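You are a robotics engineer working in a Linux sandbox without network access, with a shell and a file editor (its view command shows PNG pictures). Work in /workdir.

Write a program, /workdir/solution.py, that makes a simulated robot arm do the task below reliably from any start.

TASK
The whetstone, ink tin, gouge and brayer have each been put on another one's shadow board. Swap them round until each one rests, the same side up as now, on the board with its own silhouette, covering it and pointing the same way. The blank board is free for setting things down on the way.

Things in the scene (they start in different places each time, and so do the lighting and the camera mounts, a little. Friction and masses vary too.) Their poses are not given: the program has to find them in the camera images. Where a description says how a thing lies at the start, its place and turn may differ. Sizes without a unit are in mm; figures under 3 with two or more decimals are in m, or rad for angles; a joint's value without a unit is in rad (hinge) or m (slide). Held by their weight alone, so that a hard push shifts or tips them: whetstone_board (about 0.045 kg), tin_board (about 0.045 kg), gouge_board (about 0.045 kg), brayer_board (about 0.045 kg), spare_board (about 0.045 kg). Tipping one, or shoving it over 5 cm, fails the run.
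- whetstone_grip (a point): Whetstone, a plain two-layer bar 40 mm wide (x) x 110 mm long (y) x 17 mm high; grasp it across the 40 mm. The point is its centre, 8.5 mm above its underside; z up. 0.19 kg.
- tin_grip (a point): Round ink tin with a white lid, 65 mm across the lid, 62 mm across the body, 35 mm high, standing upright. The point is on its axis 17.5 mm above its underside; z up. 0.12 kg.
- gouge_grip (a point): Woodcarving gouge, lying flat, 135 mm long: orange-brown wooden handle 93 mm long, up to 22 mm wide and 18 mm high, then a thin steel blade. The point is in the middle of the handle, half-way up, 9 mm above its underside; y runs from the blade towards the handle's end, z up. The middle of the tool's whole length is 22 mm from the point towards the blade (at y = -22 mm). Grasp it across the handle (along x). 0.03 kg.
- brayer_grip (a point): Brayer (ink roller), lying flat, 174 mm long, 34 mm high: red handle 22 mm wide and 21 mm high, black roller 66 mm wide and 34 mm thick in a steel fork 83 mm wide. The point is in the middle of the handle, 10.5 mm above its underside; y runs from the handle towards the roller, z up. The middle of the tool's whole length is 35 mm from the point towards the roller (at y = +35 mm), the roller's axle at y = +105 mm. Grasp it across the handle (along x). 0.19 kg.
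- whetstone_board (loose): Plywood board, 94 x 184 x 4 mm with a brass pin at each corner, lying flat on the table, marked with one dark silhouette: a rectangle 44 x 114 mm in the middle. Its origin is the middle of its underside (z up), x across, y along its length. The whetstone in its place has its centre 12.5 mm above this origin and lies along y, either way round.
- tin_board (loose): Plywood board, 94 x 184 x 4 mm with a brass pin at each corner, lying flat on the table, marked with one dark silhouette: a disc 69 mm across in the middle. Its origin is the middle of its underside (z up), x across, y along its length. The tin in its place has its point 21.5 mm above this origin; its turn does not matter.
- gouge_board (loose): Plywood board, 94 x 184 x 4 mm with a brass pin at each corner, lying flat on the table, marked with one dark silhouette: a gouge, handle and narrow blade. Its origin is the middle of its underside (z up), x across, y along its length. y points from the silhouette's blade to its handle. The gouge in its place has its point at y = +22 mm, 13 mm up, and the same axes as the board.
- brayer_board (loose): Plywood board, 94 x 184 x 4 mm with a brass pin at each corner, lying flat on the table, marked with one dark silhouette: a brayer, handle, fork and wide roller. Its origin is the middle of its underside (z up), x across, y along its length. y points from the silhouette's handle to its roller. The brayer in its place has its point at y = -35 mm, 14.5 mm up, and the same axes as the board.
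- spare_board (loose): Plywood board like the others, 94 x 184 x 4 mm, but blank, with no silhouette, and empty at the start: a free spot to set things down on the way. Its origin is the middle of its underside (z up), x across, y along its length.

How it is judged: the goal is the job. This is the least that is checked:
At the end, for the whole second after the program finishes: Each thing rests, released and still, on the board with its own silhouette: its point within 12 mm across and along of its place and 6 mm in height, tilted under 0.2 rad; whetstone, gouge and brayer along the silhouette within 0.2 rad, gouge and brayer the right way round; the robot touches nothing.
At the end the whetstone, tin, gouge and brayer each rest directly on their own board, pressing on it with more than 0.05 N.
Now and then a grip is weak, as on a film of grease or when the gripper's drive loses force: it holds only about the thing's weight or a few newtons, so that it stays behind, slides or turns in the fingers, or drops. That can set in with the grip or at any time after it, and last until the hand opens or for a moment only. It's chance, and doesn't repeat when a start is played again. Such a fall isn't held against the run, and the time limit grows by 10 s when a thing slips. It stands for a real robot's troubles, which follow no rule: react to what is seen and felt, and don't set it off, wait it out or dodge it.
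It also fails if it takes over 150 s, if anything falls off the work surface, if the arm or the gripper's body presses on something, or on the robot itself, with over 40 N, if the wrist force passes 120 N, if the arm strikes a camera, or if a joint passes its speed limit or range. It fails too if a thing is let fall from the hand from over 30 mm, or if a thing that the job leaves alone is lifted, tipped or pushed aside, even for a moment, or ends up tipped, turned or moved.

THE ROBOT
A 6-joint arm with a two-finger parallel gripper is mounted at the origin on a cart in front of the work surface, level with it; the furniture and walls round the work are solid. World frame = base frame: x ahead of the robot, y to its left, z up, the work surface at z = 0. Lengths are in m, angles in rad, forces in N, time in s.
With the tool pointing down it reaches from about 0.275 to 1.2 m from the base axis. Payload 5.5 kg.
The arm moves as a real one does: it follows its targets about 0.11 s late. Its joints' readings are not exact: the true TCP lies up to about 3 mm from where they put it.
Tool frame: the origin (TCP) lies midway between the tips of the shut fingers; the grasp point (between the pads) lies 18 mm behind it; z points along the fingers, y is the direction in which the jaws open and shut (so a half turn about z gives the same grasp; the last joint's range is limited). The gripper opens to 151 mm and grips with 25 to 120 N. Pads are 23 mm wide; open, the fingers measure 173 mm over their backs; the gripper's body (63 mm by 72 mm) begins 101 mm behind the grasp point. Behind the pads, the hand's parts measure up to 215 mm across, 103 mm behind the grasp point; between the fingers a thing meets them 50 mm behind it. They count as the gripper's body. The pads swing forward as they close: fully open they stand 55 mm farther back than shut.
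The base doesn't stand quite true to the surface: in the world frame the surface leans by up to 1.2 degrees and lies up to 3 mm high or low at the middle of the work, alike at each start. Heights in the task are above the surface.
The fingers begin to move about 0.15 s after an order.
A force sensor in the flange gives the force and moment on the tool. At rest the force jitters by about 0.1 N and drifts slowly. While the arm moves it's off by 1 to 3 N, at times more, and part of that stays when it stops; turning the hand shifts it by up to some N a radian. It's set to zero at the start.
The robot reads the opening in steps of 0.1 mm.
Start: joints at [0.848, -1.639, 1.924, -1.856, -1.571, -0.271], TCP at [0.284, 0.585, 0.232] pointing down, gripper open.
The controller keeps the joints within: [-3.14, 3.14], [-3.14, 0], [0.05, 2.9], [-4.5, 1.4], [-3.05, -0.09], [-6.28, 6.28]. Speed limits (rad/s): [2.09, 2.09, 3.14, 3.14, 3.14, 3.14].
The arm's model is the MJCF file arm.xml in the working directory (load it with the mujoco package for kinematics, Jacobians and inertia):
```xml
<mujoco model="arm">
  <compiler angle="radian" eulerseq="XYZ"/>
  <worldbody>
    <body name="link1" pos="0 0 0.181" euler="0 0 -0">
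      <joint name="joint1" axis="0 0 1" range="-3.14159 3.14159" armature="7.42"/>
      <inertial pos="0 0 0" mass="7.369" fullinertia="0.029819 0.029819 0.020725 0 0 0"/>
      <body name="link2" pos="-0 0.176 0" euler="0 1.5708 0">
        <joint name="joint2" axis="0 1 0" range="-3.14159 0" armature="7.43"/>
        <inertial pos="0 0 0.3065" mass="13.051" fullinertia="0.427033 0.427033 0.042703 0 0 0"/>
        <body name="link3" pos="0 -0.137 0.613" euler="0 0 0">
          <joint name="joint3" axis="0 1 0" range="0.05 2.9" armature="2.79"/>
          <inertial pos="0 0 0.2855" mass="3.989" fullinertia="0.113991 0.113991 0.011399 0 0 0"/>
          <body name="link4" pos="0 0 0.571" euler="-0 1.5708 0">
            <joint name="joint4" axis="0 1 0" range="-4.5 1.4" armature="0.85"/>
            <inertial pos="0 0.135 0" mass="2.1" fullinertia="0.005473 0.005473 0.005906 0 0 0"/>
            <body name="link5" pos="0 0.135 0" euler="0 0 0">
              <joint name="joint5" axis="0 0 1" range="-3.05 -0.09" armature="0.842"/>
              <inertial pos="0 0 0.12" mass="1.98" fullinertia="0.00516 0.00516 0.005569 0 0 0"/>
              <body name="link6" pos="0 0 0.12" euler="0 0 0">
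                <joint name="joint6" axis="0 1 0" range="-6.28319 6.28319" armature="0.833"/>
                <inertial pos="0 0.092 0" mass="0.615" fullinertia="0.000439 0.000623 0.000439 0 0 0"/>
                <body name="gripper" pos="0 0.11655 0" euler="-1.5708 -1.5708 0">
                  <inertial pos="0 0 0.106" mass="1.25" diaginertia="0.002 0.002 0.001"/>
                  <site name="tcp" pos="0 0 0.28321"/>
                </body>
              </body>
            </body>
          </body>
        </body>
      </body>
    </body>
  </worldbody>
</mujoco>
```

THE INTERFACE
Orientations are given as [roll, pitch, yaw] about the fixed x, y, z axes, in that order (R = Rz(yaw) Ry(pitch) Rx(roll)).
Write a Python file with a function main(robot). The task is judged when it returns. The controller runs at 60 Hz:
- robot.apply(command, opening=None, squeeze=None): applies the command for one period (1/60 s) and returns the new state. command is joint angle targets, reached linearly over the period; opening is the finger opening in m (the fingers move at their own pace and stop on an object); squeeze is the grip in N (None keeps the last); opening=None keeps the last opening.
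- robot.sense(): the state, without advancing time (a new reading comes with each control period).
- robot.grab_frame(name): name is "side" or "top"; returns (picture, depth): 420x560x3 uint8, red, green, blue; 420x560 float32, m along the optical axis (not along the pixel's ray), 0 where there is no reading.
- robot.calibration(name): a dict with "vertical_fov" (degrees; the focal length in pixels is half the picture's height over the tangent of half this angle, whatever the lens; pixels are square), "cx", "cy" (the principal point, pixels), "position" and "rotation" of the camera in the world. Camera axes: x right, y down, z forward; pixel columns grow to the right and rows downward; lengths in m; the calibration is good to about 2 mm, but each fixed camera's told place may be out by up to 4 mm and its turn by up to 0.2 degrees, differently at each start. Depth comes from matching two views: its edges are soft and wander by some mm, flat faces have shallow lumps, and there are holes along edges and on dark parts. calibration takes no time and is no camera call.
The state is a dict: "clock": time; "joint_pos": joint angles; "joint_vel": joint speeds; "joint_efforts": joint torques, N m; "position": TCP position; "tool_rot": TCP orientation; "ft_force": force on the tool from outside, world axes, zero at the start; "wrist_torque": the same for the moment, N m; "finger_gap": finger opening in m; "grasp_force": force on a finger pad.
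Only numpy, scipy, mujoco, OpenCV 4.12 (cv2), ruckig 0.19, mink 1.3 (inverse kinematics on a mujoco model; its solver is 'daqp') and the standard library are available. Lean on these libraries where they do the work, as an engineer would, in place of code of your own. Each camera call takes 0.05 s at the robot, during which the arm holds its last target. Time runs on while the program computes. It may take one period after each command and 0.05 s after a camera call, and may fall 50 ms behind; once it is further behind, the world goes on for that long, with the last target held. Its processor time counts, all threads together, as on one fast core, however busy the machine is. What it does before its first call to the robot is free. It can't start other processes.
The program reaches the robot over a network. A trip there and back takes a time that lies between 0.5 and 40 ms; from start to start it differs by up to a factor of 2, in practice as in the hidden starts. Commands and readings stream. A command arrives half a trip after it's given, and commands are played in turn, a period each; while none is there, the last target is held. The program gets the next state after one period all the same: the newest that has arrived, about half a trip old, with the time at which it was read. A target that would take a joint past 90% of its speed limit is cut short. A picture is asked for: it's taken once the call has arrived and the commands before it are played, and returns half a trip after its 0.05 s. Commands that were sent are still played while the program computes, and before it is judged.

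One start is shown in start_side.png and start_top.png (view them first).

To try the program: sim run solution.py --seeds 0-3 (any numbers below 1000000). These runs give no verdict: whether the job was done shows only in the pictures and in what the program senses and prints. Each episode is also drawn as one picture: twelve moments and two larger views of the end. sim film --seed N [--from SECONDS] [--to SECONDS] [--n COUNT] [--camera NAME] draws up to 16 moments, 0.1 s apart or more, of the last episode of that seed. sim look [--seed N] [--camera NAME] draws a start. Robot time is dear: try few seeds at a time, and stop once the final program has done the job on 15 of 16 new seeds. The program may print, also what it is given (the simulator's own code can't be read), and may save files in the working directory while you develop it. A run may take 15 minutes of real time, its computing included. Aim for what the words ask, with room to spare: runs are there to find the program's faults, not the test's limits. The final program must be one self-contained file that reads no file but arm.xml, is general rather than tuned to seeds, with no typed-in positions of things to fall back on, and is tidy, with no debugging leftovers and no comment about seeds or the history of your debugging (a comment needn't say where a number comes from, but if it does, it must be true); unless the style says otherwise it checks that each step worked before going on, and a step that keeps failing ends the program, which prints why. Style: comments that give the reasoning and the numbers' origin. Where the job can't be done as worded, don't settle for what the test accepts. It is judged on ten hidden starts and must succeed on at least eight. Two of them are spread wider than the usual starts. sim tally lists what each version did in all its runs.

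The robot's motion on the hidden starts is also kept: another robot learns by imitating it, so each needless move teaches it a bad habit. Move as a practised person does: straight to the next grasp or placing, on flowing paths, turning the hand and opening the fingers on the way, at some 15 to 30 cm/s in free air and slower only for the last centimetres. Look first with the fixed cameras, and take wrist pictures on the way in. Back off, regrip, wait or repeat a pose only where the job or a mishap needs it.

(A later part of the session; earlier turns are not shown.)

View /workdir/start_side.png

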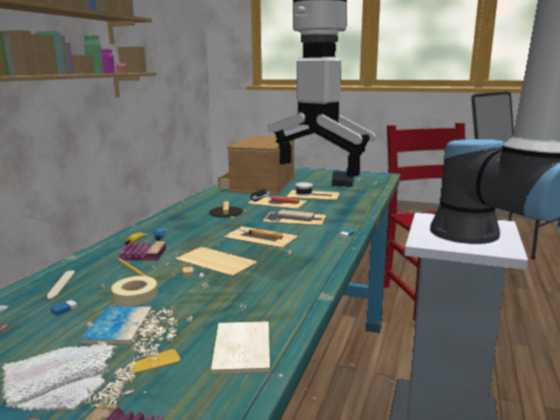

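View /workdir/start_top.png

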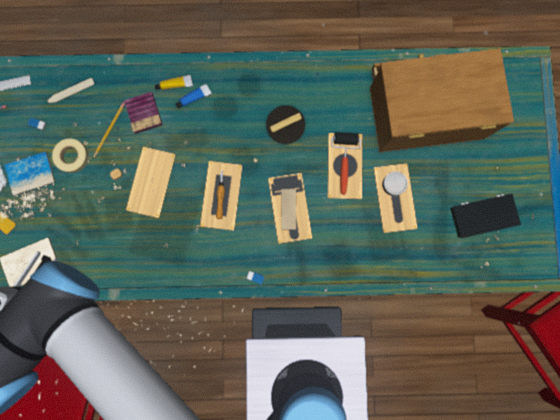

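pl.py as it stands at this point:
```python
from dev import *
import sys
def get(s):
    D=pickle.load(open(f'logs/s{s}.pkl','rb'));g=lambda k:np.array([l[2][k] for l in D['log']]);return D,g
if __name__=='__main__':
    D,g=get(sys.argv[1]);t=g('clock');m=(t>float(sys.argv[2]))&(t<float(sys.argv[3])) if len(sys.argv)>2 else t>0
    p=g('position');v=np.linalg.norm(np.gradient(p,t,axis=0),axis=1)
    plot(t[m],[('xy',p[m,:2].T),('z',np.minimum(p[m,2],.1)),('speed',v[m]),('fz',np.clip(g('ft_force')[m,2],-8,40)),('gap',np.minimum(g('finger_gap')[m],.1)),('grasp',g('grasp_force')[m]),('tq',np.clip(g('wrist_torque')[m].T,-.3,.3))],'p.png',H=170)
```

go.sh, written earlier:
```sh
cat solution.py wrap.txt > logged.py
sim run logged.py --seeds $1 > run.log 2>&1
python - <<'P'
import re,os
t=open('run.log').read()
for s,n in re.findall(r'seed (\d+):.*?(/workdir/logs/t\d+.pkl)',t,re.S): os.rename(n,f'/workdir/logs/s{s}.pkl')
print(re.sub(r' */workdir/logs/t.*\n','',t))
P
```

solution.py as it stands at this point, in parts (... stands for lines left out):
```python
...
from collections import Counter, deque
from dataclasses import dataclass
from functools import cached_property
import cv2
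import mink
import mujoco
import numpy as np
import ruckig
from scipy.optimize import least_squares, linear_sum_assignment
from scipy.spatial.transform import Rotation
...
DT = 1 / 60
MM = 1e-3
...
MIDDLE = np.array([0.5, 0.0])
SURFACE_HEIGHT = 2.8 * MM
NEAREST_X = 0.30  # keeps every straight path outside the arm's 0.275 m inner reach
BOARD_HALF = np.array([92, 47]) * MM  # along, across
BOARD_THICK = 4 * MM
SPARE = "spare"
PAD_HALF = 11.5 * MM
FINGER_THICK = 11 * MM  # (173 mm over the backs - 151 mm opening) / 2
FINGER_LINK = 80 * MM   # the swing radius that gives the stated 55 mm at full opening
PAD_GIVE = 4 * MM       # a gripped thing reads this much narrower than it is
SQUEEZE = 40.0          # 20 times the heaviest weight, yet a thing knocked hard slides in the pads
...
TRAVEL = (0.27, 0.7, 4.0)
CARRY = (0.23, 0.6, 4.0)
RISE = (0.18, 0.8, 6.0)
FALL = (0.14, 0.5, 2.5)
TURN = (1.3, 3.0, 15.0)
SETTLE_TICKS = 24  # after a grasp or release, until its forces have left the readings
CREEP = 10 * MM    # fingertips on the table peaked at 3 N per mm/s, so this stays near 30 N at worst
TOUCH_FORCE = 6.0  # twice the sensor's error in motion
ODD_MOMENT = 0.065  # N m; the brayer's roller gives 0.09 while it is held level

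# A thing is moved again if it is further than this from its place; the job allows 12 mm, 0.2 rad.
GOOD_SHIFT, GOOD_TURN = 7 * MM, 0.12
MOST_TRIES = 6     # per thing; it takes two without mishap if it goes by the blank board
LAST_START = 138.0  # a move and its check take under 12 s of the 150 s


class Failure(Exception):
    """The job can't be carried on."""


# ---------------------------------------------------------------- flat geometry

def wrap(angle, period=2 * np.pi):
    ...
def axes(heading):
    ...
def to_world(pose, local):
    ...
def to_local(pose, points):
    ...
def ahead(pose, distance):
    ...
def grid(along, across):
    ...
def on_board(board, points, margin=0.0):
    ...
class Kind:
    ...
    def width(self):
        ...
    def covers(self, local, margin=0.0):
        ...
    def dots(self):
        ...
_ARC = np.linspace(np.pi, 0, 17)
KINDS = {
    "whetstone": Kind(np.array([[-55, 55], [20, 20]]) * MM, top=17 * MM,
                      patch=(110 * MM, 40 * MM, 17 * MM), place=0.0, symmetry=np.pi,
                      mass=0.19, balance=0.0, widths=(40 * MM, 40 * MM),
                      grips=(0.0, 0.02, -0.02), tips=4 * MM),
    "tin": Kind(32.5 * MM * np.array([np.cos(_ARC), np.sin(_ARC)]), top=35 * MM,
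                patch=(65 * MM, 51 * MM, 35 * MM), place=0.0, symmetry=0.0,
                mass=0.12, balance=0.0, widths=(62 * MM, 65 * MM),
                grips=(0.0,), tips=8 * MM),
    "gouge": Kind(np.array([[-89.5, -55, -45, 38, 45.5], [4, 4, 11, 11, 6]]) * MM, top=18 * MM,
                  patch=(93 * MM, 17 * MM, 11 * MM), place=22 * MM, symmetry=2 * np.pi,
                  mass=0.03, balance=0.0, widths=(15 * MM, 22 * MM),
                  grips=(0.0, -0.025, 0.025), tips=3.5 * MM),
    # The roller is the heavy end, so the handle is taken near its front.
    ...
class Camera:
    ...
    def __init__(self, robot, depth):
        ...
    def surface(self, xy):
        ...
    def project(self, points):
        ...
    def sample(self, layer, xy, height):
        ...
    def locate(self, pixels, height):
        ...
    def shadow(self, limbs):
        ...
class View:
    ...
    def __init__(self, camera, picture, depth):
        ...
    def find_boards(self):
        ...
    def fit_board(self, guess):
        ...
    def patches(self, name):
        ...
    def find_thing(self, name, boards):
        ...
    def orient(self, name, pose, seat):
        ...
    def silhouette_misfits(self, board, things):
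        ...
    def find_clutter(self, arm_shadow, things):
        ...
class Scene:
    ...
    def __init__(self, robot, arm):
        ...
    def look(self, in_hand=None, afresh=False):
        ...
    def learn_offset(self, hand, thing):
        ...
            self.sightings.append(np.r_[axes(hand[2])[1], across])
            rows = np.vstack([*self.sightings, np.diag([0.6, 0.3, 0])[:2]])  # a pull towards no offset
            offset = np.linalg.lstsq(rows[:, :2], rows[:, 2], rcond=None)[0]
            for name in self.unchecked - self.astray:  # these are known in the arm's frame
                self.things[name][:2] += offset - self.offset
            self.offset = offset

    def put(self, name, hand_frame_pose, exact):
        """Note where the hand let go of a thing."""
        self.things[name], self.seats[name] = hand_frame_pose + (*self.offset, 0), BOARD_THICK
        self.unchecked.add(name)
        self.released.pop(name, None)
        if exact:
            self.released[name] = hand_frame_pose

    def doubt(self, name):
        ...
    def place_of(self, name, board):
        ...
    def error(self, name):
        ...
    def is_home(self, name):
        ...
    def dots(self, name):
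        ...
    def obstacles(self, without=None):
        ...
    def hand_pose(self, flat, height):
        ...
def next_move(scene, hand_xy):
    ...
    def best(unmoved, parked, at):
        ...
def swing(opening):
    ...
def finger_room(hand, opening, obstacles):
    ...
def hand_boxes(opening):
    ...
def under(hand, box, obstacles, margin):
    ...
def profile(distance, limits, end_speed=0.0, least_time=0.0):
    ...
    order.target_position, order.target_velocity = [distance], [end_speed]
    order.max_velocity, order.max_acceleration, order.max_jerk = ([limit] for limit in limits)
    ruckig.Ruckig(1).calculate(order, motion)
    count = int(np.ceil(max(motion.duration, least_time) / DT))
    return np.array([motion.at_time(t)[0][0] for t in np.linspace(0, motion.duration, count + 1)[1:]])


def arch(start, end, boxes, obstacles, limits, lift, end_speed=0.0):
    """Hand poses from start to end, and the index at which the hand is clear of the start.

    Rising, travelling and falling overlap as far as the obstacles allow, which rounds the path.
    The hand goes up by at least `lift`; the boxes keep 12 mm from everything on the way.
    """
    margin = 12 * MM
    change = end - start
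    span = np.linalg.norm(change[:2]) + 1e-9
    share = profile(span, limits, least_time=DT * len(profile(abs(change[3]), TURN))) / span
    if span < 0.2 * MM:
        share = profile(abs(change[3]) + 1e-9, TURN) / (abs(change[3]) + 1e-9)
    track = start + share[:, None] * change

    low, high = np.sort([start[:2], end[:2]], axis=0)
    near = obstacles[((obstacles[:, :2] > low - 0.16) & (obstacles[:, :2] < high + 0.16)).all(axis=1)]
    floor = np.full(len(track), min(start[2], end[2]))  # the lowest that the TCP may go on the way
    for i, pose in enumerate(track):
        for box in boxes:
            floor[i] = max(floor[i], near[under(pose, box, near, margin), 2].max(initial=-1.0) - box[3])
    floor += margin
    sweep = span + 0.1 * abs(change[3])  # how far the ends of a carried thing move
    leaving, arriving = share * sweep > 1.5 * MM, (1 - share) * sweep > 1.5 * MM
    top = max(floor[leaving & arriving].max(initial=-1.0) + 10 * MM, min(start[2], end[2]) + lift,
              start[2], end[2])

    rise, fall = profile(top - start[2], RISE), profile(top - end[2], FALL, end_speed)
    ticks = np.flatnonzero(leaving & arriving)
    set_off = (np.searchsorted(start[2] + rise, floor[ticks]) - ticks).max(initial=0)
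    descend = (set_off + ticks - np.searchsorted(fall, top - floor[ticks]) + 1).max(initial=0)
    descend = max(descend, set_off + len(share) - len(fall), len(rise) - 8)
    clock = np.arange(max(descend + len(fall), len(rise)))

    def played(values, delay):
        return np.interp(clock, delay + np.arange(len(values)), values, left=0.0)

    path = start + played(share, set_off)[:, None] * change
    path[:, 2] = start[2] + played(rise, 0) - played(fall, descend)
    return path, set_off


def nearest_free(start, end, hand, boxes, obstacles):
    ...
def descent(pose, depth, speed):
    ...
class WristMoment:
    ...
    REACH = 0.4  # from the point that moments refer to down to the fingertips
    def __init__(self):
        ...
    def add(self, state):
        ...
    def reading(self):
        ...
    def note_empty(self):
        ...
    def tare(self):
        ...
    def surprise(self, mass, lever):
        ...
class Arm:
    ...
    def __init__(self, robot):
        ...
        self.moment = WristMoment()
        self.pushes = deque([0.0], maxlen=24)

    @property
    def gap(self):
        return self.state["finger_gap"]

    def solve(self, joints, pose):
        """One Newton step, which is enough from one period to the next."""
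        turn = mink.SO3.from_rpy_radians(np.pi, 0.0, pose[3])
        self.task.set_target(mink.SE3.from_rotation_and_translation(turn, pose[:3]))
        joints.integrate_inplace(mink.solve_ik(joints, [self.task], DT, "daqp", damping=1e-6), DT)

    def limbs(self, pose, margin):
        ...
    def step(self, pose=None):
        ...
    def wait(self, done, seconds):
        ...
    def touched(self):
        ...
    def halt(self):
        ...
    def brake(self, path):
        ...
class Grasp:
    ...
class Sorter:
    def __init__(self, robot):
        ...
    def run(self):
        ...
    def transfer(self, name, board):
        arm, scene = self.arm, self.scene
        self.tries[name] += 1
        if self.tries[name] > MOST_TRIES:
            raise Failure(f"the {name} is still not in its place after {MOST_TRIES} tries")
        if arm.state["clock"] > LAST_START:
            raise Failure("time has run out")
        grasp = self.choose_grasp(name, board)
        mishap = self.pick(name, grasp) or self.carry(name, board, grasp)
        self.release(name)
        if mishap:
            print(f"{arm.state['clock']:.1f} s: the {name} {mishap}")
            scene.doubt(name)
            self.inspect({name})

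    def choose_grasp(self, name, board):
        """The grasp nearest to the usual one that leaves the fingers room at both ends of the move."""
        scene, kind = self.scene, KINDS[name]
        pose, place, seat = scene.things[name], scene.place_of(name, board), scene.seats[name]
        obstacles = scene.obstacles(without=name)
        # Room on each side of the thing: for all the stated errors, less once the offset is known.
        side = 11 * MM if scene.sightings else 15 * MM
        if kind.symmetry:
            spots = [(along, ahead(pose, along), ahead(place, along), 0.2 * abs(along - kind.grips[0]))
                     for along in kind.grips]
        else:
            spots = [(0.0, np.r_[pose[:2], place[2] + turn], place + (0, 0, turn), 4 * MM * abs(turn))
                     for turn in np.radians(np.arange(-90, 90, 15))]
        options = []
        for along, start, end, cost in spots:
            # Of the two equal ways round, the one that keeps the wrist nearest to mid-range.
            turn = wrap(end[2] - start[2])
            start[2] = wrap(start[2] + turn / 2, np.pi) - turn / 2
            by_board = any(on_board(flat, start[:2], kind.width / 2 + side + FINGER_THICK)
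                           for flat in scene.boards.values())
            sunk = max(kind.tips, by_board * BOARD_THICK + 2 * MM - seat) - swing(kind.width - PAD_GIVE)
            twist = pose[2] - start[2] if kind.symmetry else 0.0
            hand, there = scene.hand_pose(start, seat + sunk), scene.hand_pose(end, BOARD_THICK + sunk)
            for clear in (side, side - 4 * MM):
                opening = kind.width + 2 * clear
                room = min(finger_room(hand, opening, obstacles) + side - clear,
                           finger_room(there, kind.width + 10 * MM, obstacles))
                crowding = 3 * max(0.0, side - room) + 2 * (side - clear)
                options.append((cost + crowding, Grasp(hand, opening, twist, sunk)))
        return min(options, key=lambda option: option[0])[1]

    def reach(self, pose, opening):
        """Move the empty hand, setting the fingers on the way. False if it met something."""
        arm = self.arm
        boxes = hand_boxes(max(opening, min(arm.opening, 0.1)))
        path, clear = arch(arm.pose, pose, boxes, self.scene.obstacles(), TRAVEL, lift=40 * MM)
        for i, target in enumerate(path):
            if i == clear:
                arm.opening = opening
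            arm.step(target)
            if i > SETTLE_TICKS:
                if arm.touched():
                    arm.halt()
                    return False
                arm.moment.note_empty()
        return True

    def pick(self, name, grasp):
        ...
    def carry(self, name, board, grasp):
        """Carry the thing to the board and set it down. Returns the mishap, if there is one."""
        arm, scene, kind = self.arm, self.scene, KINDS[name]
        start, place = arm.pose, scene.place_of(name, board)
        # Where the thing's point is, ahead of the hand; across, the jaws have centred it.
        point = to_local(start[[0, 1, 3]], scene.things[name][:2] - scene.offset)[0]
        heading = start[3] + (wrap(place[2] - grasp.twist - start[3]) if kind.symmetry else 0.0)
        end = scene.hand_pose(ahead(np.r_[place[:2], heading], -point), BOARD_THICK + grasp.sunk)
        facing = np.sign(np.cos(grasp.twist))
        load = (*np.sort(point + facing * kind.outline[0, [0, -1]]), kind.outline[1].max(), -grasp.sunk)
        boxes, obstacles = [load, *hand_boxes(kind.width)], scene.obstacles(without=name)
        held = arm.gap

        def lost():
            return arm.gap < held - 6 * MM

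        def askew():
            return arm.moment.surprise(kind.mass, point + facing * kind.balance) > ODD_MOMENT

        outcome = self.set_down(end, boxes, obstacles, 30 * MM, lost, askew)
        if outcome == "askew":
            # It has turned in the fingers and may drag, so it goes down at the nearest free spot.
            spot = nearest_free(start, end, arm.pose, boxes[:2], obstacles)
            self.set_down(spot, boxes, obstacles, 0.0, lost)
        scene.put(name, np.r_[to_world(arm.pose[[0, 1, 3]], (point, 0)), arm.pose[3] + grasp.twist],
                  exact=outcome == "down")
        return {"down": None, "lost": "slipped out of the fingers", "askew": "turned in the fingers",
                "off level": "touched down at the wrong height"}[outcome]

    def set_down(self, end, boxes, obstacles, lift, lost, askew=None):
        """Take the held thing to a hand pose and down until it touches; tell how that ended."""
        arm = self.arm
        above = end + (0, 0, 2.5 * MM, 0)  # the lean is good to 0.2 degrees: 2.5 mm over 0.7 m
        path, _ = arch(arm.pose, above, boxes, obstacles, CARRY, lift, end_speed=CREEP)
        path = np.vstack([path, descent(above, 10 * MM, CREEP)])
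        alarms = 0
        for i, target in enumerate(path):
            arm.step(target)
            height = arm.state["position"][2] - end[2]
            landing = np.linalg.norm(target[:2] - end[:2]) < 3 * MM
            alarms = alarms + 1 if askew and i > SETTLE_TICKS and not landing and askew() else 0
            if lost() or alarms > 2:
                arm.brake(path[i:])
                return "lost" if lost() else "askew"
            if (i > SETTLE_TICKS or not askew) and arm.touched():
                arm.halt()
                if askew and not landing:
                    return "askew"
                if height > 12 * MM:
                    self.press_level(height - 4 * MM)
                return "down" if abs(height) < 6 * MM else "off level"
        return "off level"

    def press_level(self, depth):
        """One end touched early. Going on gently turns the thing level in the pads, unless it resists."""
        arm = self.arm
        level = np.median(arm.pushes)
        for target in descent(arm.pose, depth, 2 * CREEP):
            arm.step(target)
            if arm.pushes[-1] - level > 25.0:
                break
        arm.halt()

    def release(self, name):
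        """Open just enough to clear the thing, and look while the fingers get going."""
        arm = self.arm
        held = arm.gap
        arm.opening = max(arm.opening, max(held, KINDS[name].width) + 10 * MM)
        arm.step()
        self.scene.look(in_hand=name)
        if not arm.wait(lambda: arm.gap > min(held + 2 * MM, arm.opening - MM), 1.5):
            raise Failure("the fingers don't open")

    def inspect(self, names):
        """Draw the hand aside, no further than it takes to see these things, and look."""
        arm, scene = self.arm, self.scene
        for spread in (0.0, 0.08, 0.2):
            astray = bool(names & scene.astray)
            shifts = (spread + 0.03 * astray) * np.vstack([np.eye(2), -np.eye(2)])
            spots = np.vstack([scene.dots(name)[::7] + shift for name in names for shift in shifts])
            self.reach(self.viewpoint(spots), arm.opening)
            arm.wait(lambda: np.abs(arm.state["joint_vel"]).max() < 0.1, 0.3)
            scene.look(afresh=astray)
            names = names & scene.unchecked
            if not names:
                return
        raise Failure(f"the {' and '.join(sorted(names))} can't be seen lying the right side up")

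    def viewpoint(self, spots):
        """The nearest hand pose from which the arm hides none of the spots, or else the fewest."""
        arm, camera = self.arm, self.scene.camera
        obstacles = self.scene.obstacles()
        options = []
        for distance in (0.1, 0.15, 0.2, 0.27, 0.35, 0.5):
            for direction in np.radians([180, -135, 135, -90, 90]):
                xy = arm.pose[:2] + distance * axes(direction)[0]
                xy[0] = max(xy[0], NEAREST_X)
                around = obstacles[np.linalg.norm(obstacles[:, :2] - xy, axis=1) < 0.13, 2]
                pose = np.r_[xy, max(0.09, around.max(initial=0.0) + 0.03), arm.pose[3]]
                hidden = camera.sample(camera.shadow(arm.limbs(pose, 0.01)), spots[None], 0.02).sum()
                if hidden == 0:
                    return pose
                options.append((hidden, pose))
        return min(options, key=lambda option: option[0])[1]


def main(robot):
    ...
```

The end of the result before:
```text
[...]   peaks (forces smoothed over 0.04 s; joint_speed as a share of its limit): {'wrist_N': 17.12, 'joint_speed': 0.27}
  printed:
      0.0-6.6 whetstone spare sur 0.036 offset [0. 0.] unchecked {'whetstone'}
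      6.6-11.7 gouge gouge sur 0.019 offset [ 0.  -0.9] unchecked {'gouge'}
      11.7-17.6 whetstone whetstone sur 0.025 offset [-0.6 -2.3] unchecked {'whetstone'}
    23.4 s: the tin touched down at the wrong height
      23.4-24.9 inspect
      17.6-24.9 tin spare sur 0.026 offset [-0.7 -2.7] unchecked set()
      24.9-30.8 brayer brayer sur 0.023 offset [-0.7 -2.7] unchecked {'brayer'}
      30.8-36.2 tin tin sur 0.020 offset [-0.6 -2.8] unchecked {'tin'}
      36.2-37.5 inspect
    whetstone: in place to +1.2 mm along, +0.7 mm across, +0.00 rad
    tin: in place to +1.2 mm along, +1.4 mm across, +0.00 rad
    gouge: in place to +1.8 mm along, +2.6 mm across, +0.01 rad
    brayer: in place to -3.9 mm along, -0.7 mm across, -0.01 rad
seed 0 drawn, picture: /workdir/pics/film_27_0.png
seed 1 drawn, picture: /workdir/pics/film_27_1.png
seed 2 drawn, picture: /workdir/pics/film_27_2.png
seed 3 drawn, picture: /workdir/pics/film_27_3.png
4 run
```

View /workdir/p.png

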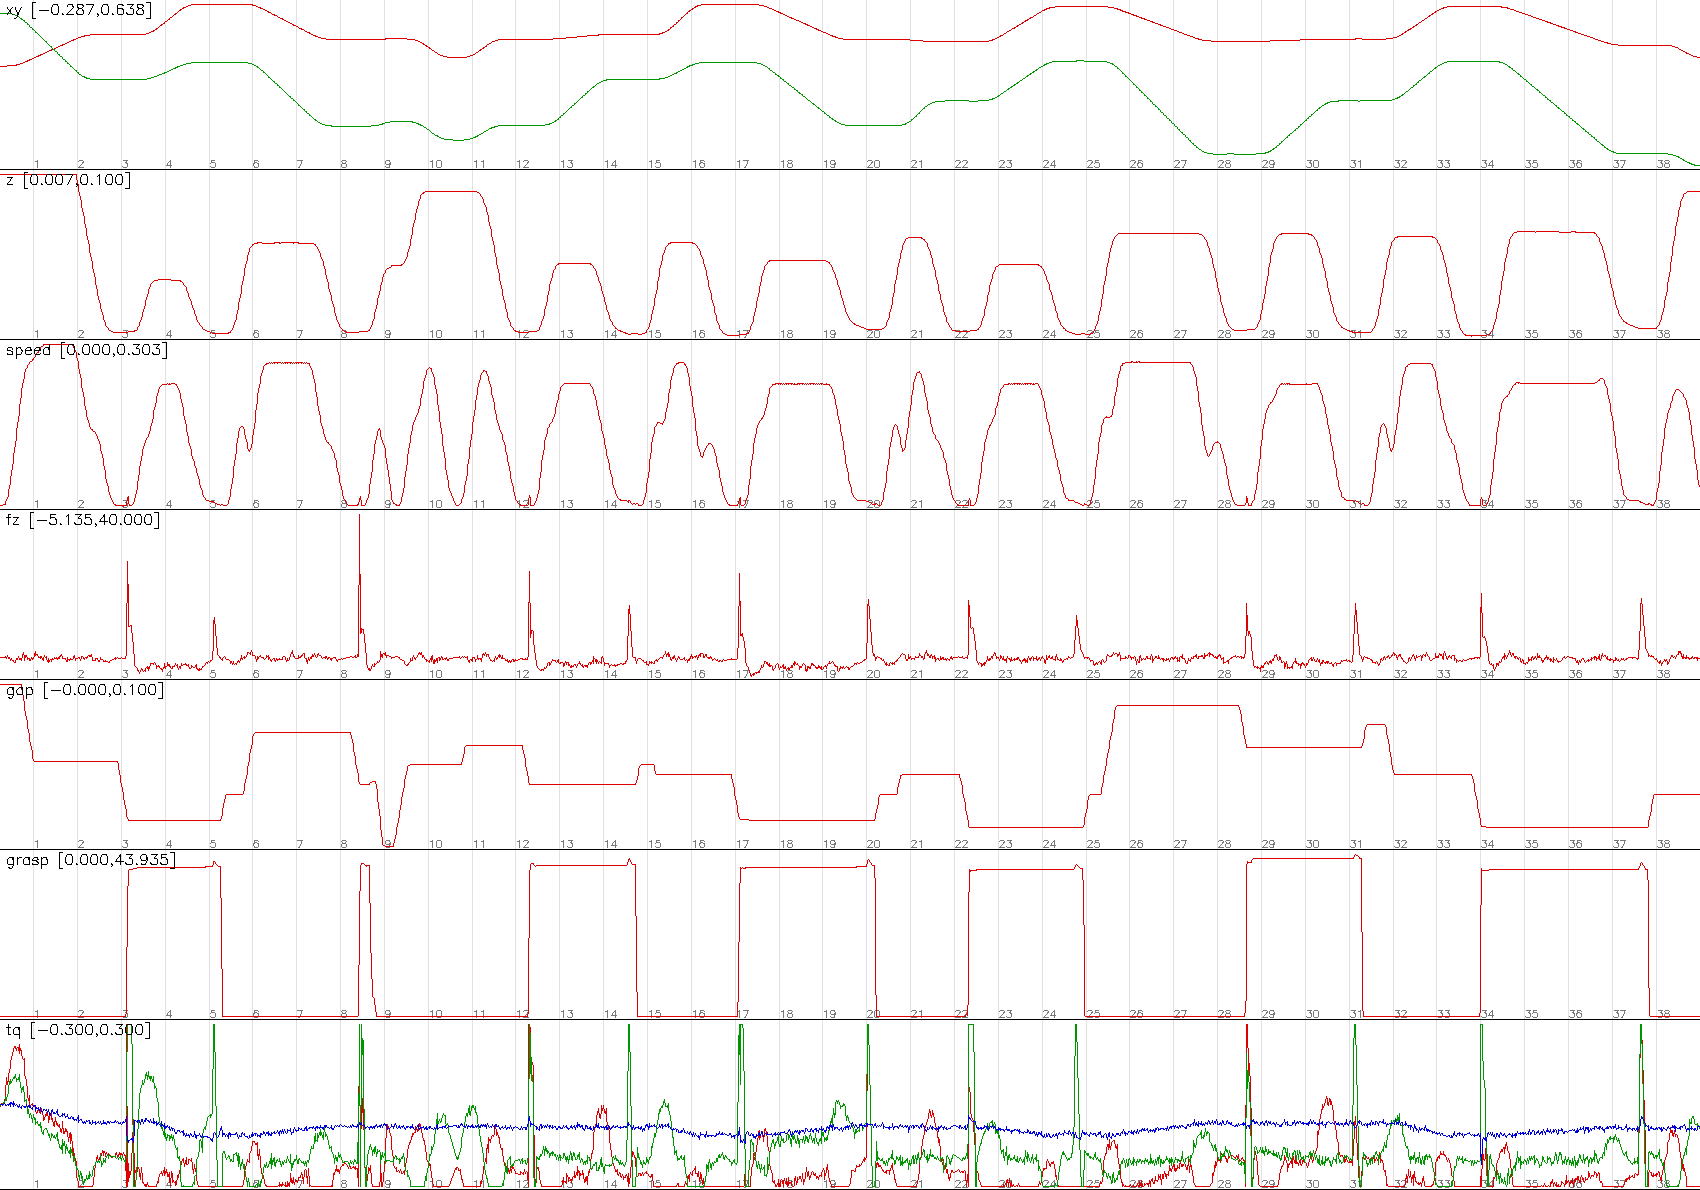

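```bash
cd /workdir; python pl.py 2 12 20; cp p.png p2.png; python pl.py 3 19 25;  python - <<'E'
import cv2,numpy as np
a,b=cv2.imread('/workdir/p2.png'),cv2.imread('/workdir/p.png')
cv2.imwrite('/workdir/p.png',np.hstack([cv2.resize(x,(900,1190),interpolation=cv2.INTER_AREA) for x in (a,b)]))
E
```

View /workdir/p.png

View /workdir/pics/film_27_3.png

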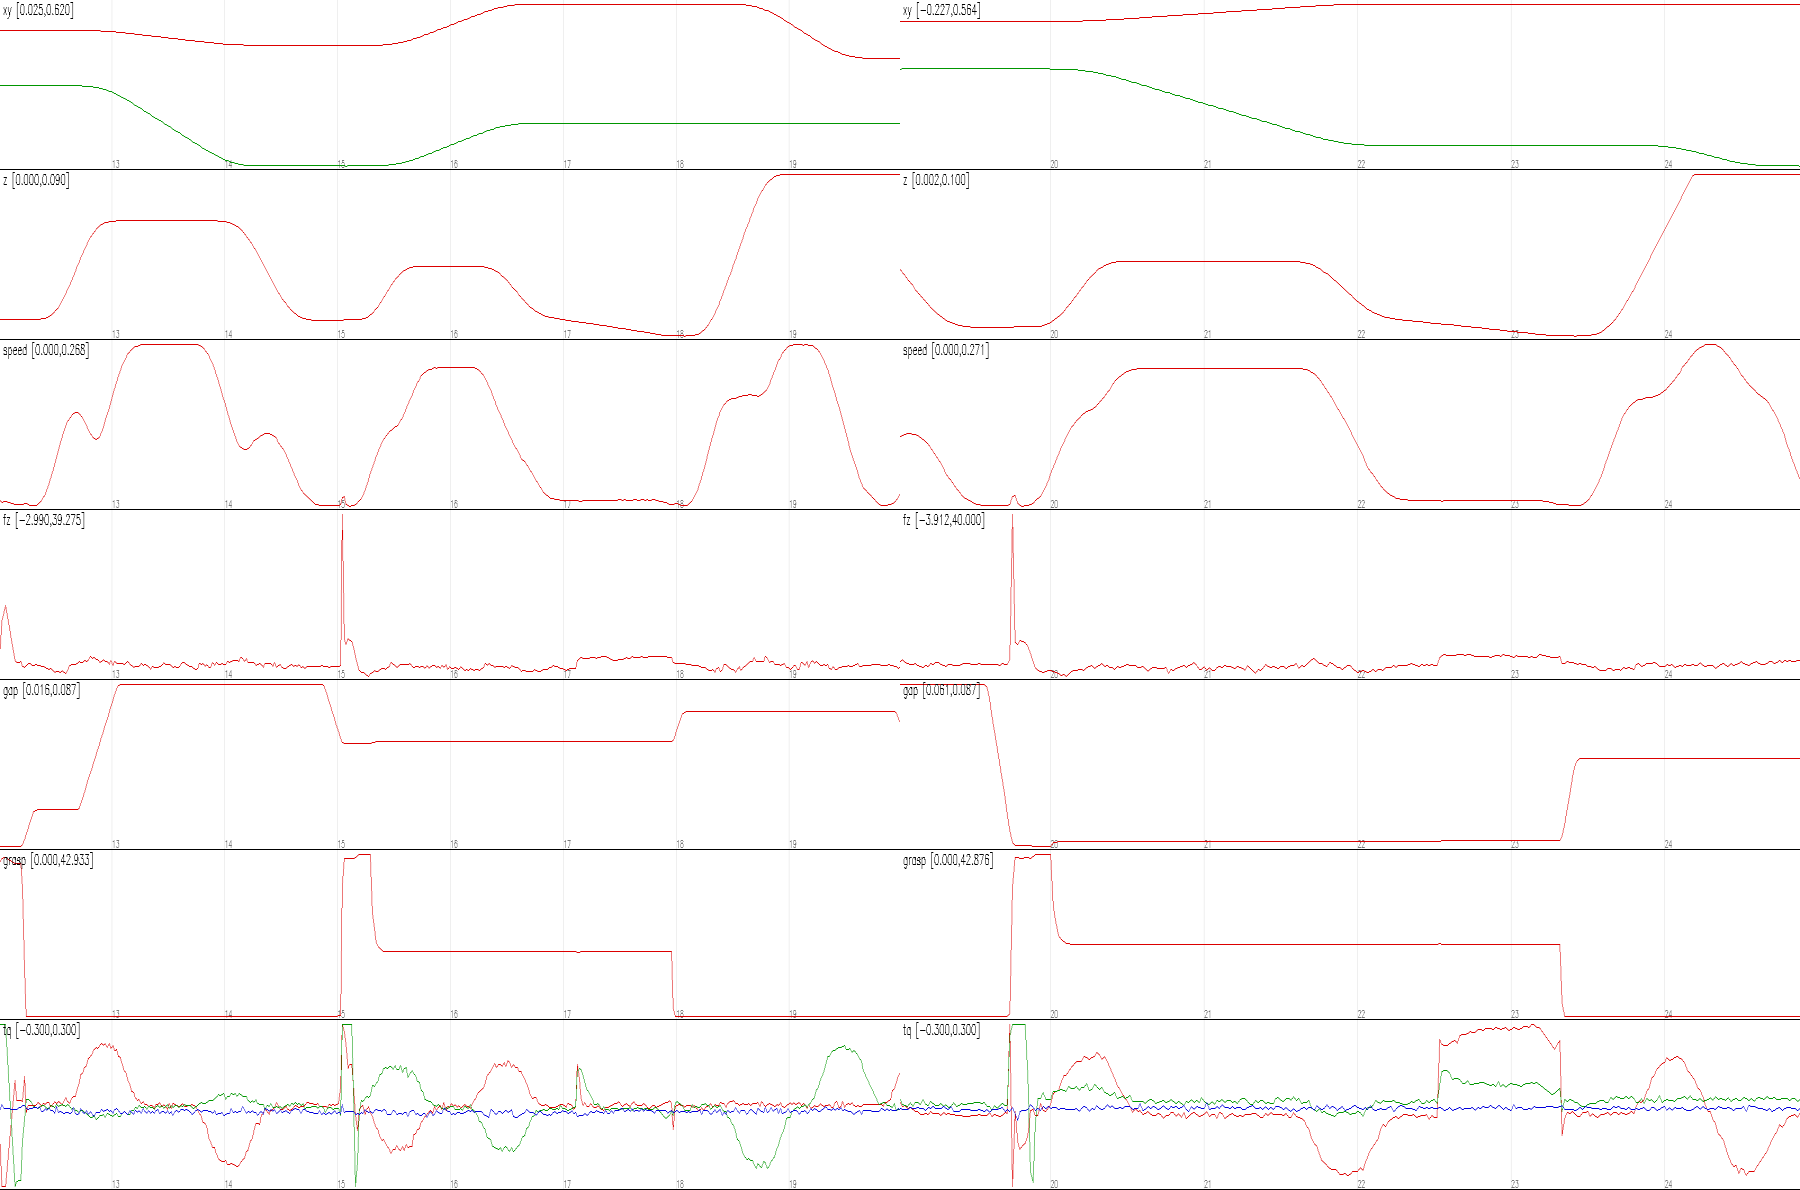

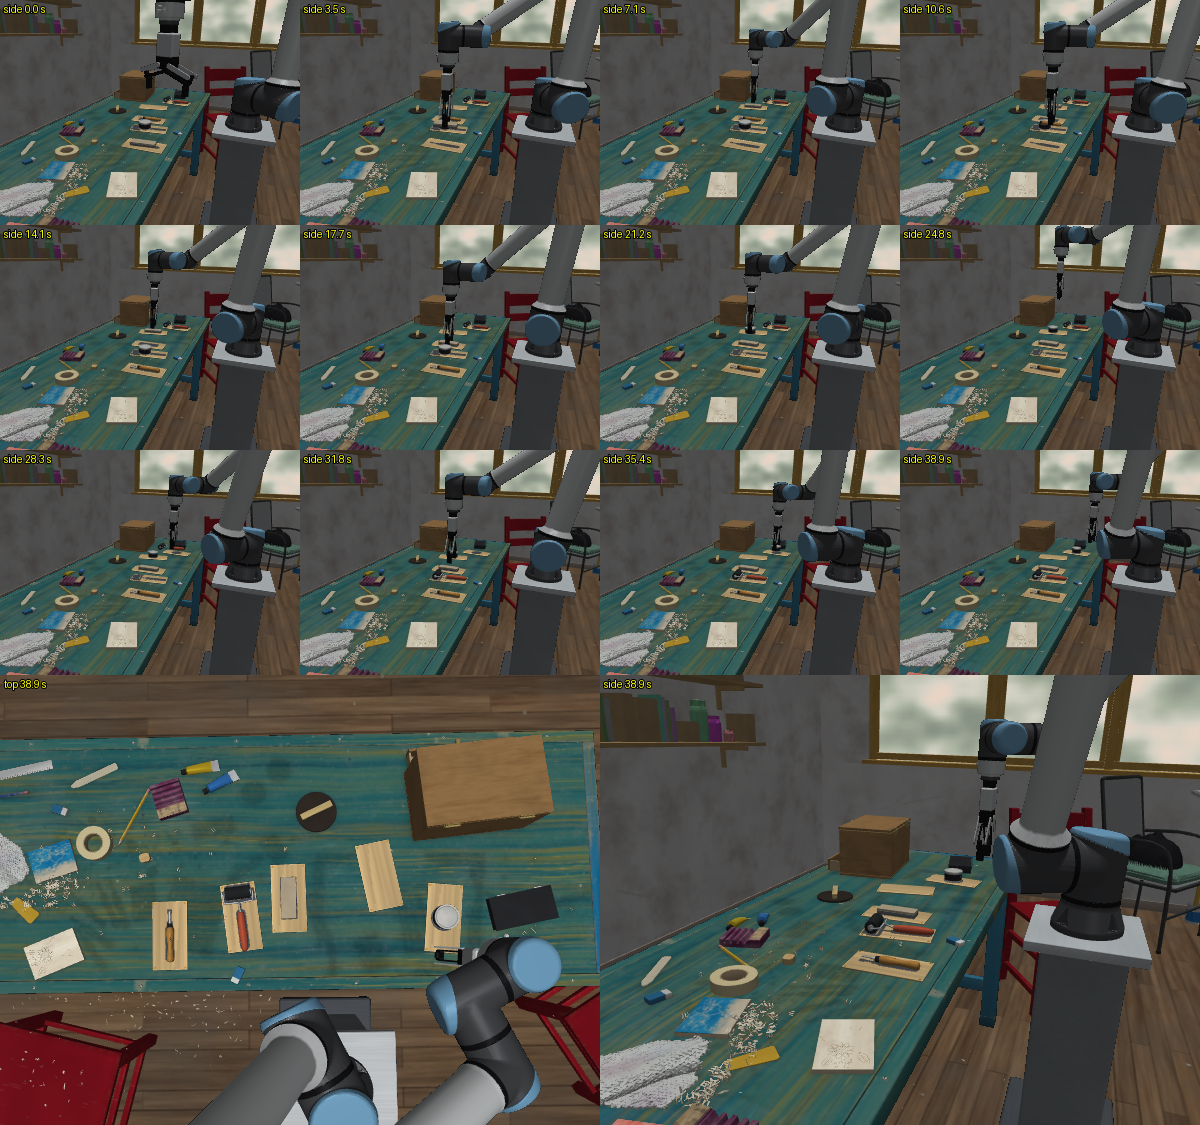

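```bash
cd /workdir; cat > ed.py <<'E'
class Ed:
    def __init__(s): s.s=open('/workdir/solution.py').read()
    def rep(s,a,b):
        assert s.s.count(a)==1,(s.s.count(a),a); s.s=s.s.replace(a,b)
    def between(s,a,b,new):
        i=s.s.index(a);j=s.s.index(b,i);s.s=s.s[:i]+new+s.s[j:]
    def save(s): open('/workdir/solution.py','w').write(s.s)
E
python - <<'E'
from ed import Ed
e=Ed();rep=e.rep
rep("limits, lift, end_speed=0.0):","limits, headroom, end_speed=0.0):")
rep("""    Rising, travelling and falling overlap as far as the obstacles allow, which rounds the path.
    The hand goes up by at least `lift`; the boxes keep 12 mm from everything on the way.
""","""    The boxes keep 12 mm from everything on the way. Rising, travelling and falling overlap as far
    as that allows, so the more headroom is added on top, the rounder the path.
""")
rep("""max(initial=-1.0) + 10 * MM, min(start[2], end[2]) + lift,
              start[2], end[2])""","max(initial=-1.0) + headroom, start[2], end[2])")
rep("TRAVEL, lift=40 * MM)","TRAVEL, headroom=20 * MM)")
e.between("        held = arm.gap\n\n        def lost","    def press_level",'''
        def askew():
            return arm.moment.surprise(kind.mass, point + facing * kind.balance) > ODD_MOMENT

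        outcome = self.set_down(end, boxes, obstacles, askew)
        if outcome == SHIFTED:
            # It may drag or drop on the rest of the way, so it goes down at the nearest free spot.
            self.set_down(nearest_free(start, end, arm.pose, boxes[:2], obstacles), boxes, obstacles)
        scene.put(name, np.r_[to_world(arm.pose[[0, 1, 3]], (point, 0)), arm.pose[3] + grasp.twist])
        return outcome

    def set_down(self, end, boxes, obstacles, askew=None):
        """Take the held thing to a hand pose and down until it touches. Returns the mishap, if any.
        Without the test `askew`, the thing is known to have shifted and only has to get down."""
        arm = self.arm
        above = end + (0, 0, 2.5 * MM, 0)  # the lean is good to 0.2 degrees: 2.5 mm over 0.7 m
        # Carried low, a thing that drops does not tumble.
        path, _ = arch(arm.pose, above, boxes, obstacles, CARRY, 12 * MM if askew else 0.0, CREEP)
        # In a weak grip it slides up the pads without a firm touch; 4 mm past the board it is down.
        path = np.vstack([path, descent(above, 6.5 * MM, CREEP)])
        held, alarms = arm.gap, 0
        for i, target in enumerate(path):
            arm.step(target)
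            settled = i > SETTLE_TICKS or not askew
            landing = np.linalg.norm(target[:2] - end[:2]) < 3 * MM or not askew
            alarms = alarms + 1 if settled and not landing and askew() else 0
            narrowed = arm.gap < (held - 6 * MM if askew else MM)
            if narrowed or alarms > 2:
                arm.brake(path[i:])
                # A narrower gap may also be a thing held by an edge, which must not be let go of.
                arm.wait(lambda: arm.is_shut() or arm.state["grasp_force"] > 1.0, 0.6)
                return DROPPED if arm.is_shut() else SHIFTED
            if settled and arm.touched():
                arm.halt()
                if not landing:
                    return SHIFTED
                height = arm.pose[2] - end[2]
                if height > 12 * MM:
                    self.press_level(height - 4 * MM)
                return "touched down too high" if height > 6 * MM else None
        return None

''')
rep("""    def solve(self""","""    def is_shut(self):
        return self.gap < MM

    def solve(self""")
rep("""class Failure(""",'''DROPPED, SHIFTED = "slipped out of the fingers", "shifted in the fingers"


class Failure(''')
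rep("        self.release(name)\n","        if not arm.is_shut():\n            self.release(name)\n")
rep("""hand_frame_pose, exact):
        \"\"\"Note where the hand let go of a thing.\"\"\"""","""pose):
        \"\"\"Note a thing's pose, in the arm's frame, as it left the hand.\"\"\"""")
rep("= hand_frame_pose + (","= pose + (")
rep("""        self.released.pop(name, None)
        if exact:
            self.released[name] = hand_frame_pose
""","""        self.released[name] = pose
""")
rep("""            self.reach(self.viewpoint(spots), arm.opening)
""","""            self.reach(self.viewpoint(spots), opening)
""")
rep("""        for spread in (0.0""","""        opening = arm.opening or max(KINDS[name].width for name in names) + 22 * MM
        for spread in (0.0""")
e.between("        options = []\n        for distance in","\n\ndef main",'''        poses = []
        for distance in (0.1, 0.15, 0.2, 0.27, 0.35, 0.5):
            for direction in np.radians([180, -135, 135, -90, 90]):
                xy = arm.pose[:2] + distance * axes(direction)[0]
                xy[0] = max(xy[0], NEAREST_X)
                around = obstacles[np.linalg.norm(obstacles[:, :2] - xy, axis=1) < 0.13, 2]
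                poses.append(np.r_[xy, max(0.08, around.max(initial=0.0) + 0.03), arm.pose[3]])
        options = []
        for pose in sorted(poses, key=lambda pose: np.linalg.norm(pose - arm.pose) + pose[2]):
            hidden = camera.sample(camera.shadow(arm.limbs(pose, 0.01)), spots[None], 0.02).sum()
            if hidden == 0:
                return pose
            options.append((hidden, pose))
        return min(options, key=lambda option: option[0])[1]
''')
e.save()
s=open('wrap.txt').read()
s=s.replace("'sur %.3f'","'minF %.0f'%min([l[2]['grasp_force'] for l in r.log if any(e[0]=='carry' and t<e[1]<l[2]['clock']<e[2] for e in r.ev)]+[99]),'sur %.3f'")
open('wrap.txt','w').write(s)
E
bash go.sh 4-11
```

```text
seed 4: ran (40.75 s, 0.28 s of it while the program computed)
  peaks (forces smoothed over 0.04 s; joint_speed as a share of its limit): {'wrist_N': 15.04, 'joint_speed': 0.29}
  printed:
      0.0-5.3 brayer spare minF 40 sur 0.044 offset [0. 0.] unchecked {'brayer'}
      5.3-13.7 tin tin minF 42 sur 0.020 offset [0. 1.] unchecked {'tin'}
      13.7-20.5 brayer brayer minF 40 sur 0.032 offset [0.  1.1] unchecked {'brayer'}
      20.5-26.6 gouge spare minF 39 sur 0.031 offset [-0.1  2.6] unchecked {'gouge'}
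      26.6-31.7 whetstone whetstone minF 41 sur 0.025 offset [0.2 1.9] unchecked {'whetstone'}
      31.7-38.0 gouge gouge minF 40 sur 0.028 offset [0.6 2.4] unchecked {'gouge'}
      38.0-39.3 inspect
    whetstone: in place to +1.0 mm along, -2.4 mm across, +0.00 rad
    tin: in place to -0.6 mm along, +0.1 mm across, +0.00 rad
    gouge: in place to +1.5 mm along, -1.5 mm across, +0.03 rad
    brayer: in place to -0.8 mm along, +5.0 mm across, -0.01 rad
seed 5: ran (31.07 s, 0.28 s of it while the program computed)
  peaks (forces smoothed over 0.04 s; joint_speed as a share of its limit): {'wrist_N': 15.69, 'joint_speed': 0.34}
  printed:
      0.0-5.3 brayer spare minF 40 sur 0.048 offset [0. 0.] unchecked {'brayer'}
      5.3-9.3 whetstone whetstone minF 41 sur 0.058 offset [-0.  -0.2] unchecked {'whetstone'}
      9.3-13.9 brayer brayer minF 40 sur 0.068 offset [ 0.1 -0.9] unchecked {'brayer'}
      13.9-18.7 gouge spare minF 39 sur 0.045 offset [ 0.2 -1. ] unchecked {'gouge'}
      18.7-23.7 tin tin minF 8 sur 0.055 offset [ 0.4 -0.8] unchecked {'tin'}
      23.7-28.5 gouge gouge minF 39 sur 0.038 offset [ 0.7 -0.4] unchecked {'gouge'}
      28.5-29.6 inspect
    whetstone: in place to +0.6 mm along, +1.9 mm across, +0.03 rad
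    tin: in place to +1.6 mm along, +2.2 mm across, +0.00 rad
    gouge: in place to +1.8 mm along, -2.9 mm across, +0.00 rad
    brayer: in place to +1.0 mm along, +0.0 mm across, +0.01 rad
seed 6: ran (43.11 s, 0.22 s of it while the program computed)
  peaks (forces smoothed over 0.04 s; joint_speed as a share of its limit): {'wrist_N': 15.74, 'joint_speed': 0.31}
  printed:
      0.0-7.4 gouge spare minF 40 sur 0.038 offset [0. 0.] unchecked {'gouge'}
      7.4-13.2 whetstone whetstone minF 41 sur 0.028 offset [0.2 2.3] unchecked {'whetstone'}
      13.2-21.3 gouge gouge minF 4 sur 0.029 offset [ 1.7 -0. ] unchecked {'gouge'}
      21.3-27.0 tin spare minF 42 sur 0.030 offset [ 1.8 -0.1] unchecked {'tin'}
      27.0-33.2 brayer brayer minF 40 sur 0.038 offset [2.3 0.1] unchecked {'brayer'}
      33.2-39.7 tin tin minF 41 sur 0.024 offset [2.3 0.1] unchecked {'tin'}
      39.7-41.6 inspect
    whetstone: in place to +0.8 mm along, +3.7 mm across, -0.01 rad
    tin: in place to -1.3 mm along, +1.1 mm across, +0.00 rad
    gouge: in place to +2.1 mm along, +0.4 mm across, +0.02 rad
    brayer: in place to -1.7 mm along, +0.5 mm across, -0.01 rad
seed 7: ran (39.1 s, 0.4 s of it while the program computed)
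  peaks (forces smoothed over 0.04 s; joint_speed as a share of its limit): {'wrist_N': 43.8, 'joint_speed': 0.3}
  printed:
    6.0 s: the tin touched down too high
      6.0-7.5 inspect
      0.0-7.5 tin spare minF 9 sur 0.032 offset [0. 0.] unchecked set()
    10.1 s: the brayer slipped out of the fingers
      10.1-11.4 inspect
      7.5-11.4 brayer brayer minF 0 sur 0.000 offset [0. 0.] unchecked set()
      11.4-16.5 brayer brayer minF 39 sur 0.043 offset [0. 0.] unchecked {'brayer'}
      16.5-22.2 tin tin minF 42 sur 0.023 offset [ 0.  -1.5] unchecked {'tin'}
      22.2-26.7 whetstone spare minF 41 sur 0.037 offset [-0.3 -0.4] unchecked {'whetstone'}
      26.7-32.0 gouge gouge minF 39 sur 0.022 offset [-0.4  0.5] unchecked {'gouge'}
      32.0-36.5 whetstone whetstone minF 41 sur 0.036 offset [-0.6  0.2] unchecked {'whetstone'}
      36.5-37.7 inspect
    whetstone: in place to +0.4 mm along, -2.4 mm across, +0.02 rad
    tin: in place to -1.9 mm along, +2.6 mm across, +0.00 rad
    gouge: in place to +2.7 mm along, +1.0 mm across, +0.03 rad
    brayer: in place to -2.7 mm along, -1.7 mm across, +0.01 rad
seed 8: ran (33.14 s, 0.23 s of it while the program computed)
  peaks (forces smoothed over 0.04 s; joint_speed as a share of its limit): {'wrist_N': 14.71, 'joint_speed': 0.26}
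  printed:
      0.0-6.0 brayer spare minF 40 sur 0.026 offset [0. 0.] unchecked {'brayer'}
      6.0-10.6 whetstone whetstone minF 41 sur 0.022 offset [ 0.  -0.6] unchecked {'whetstone'}
      10.6-15.6 brayer brayer minF 40 sur 0.024 offset [ 0.  -0.8] unchecked {'brayer'}
      15.6-20.3 tin spare minF 42 sur 0.020 offset [ 0.1 -0.8] unchecked {'tin'}
      20.3-25.7 gouge gouge minF 39 sur 0.023 offset [ 0.  -0.7] unchecked {'gouge'}
      25.7-30.4 tin tin minF 42 sur 0.017 offset [-0.1 -0.8] unchecked {'tin'}
      30.4-31.7 inspect
    whetstone: in place to +1.6 mm along, +1.3 mm across, -0.01 rad
    tin: in place to +1.6 mm along, +0.3 mm across, +0.00 rad
    gouge: in place to +0.4 mm along, +0.5 mm across, +0.01 rad
    brayer: in place to +0.8 mm along, +0.6 mm across, -0.00 rad
seed 9: ran (34.77 s, 0.31 s of it while the program computed)
  peaks (forces smoothed over 0.04 s; joint_speed as a share of its limit): {'wrist_N': 14.24, 'joint_speed': 0.33}
  printed:
      0.0-5.5 tin spare minF 42 sur 0.014 offset [0. 0.] unchecked {'tin'}
      5.5-12.9 brayer brayer minF 39 sur 0.038 offset [-0.   0.6] unchecked {'brayer'}
      12.9-17.7 whetstone whetstone minF 41 sur 0.030 offset [0.  0.7] unchecked {'whetstone'}
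    20.3 s: the gouge slipped out of the fingers
      20.3-21.6 inspect
      17.7-21.6 gouge gouge minF 0 sur 0.000 offset [0.2 1.4] unchecked set()
      21.6-25.7 gouge gouge minF 40 sur 0.015 offset [0.2 1.4] unchecked {'gouge'}
      25.7-31.9 tin tin minF 43 sur 0.033 offset [0.8 1.7] unchecked {'tin'}
      31.9-33.4 inspect
    whetstone: in place to +0.8 mm along, -2.5 mm across, +0.03 rad
    tin: in place to -0.4 mm along, +0.4 mm across, +0.00 rad
    gouge: in place to +1.0 mm along, -1.2 mm across, +0.01 rad
    brayer: in place to -1.9 mm along, +0.2 mm across, -0.02 rad
seed 10: ran (42.28 s, 0.25 s of it while the program computed)
  peaks (forces smoothed over 0.04 s; joint_speed as a share of its limit): {'wrist_N': 25.0, 'joint_speed': 0.3}
  printed:
      0.0-6.0 tin spare minF 8 sur 0.032 offset [0. 0.] unchecked {'tin'}
      6.0-11.4 brayer brayer minF 40 sur 0.047 offset [0.2 3.7] unchecked {'brayer'}
      11.4-18.0 tin tin minF 42 sur 0.040 offset [1.2 2.2] unchecked {'tin'}
      18.0-22.3 gouge spare minF 39 sur 0.018 offset [1.5 1.8] unchecked {'gouge'}
    26.2 s: the whetstone slipped out of the fingers
      26.2-27.8 inspect
      22.3-27.8 whetstone whetstone minF 0 sur 0.045 offset [2.  2.2] unchecked set()
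      27.8-33.7 whetstone whetstone minF 42 sur 0.028 offset [2.  2.2] unchecked {'whetstone'}
      33.7-39.0 gouge gouge minF 40 sur 0.031 offset [2.  2.1] unchecked {'gouge'}
      39.0-40.9 inspect
    whetstone: in place to +1.5 mm along, +0.4 mm across, -0.01 rad
    tin: in place to -1.9 mm along, -1.2 mm across, +0.00 rad
    gouge: in place to -1.2 mm along, -0.8 mm across, -0.01 rad
    brayer: in place to +0.3 mm along, -2.9 mm across, -0.01 rad
seed 11: ran (39.51 s, 0.22 s of it while the program computed)
  peaks (forces smoothed over 0.04 s; joint_speed as a share of its limit): {'wrist_N': 17.76, 'joint_speed': 0.34}
  printed:
      0.0-7.3 whetstone spare minF 41 sur 0.045 offset [0. 0.] unchecked {'whetstone'}
      7.3-13.4 gouge gouge minF 40 sur 0.025 offset [0. 0.] unchecked {'gouge'}
      13.4-19.9 whetstone whetstone minF 40 sur 0.025 offset [ 0.  -1.6] unchecked {'whetstone'}
      19.9-24.5 brayer spare minF 39 sur 0.022 offset [ 0.4 -0.7] unchecked {'brayer'}
      24.5-30.5 tin tin minF 34 sur 0.030 offset [0.8 0.1] unchecked {'tin'}
      30.5-36.7 brayer brayer minF 39 sur 0.015 offset [0.8 0.2] unchecked {'brayer'}
      36.7-38.1 inspect
    whetstone: in place to +1.0 mm along, -2.3 mm across, +0.00 rad
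    tin: in place to -0.6 mm along, +1.2 mm across, +0.00 rad
    gouge: in place to +2.9 mm along, +2.0 mm across, -0.01 rad
    brayer: in place to -1.2 mm along, +0.1 mm across, -0.01 rad
seed 4 drawn, picture: /workdir/pics/film_35_4.png
seed 5 drawn, picture: /workdir/pics/film_35_5.png
seed 6 drawn, picture: /workdir/pics/film_35_6.png
seed 7 drawn, picture: /workdir/pics/film_35_7.png
seed 8 drawn, picture: /workdir/pics/film_35_8.png
seed 9 drawn, picture: /workdir/pics/film_35_9.png
seed 10 drawn, picture: /workdir/pics/film_35_10.png
seed 11 drawn, picture: /workdir/pics/film_35_11.png
8 run
```

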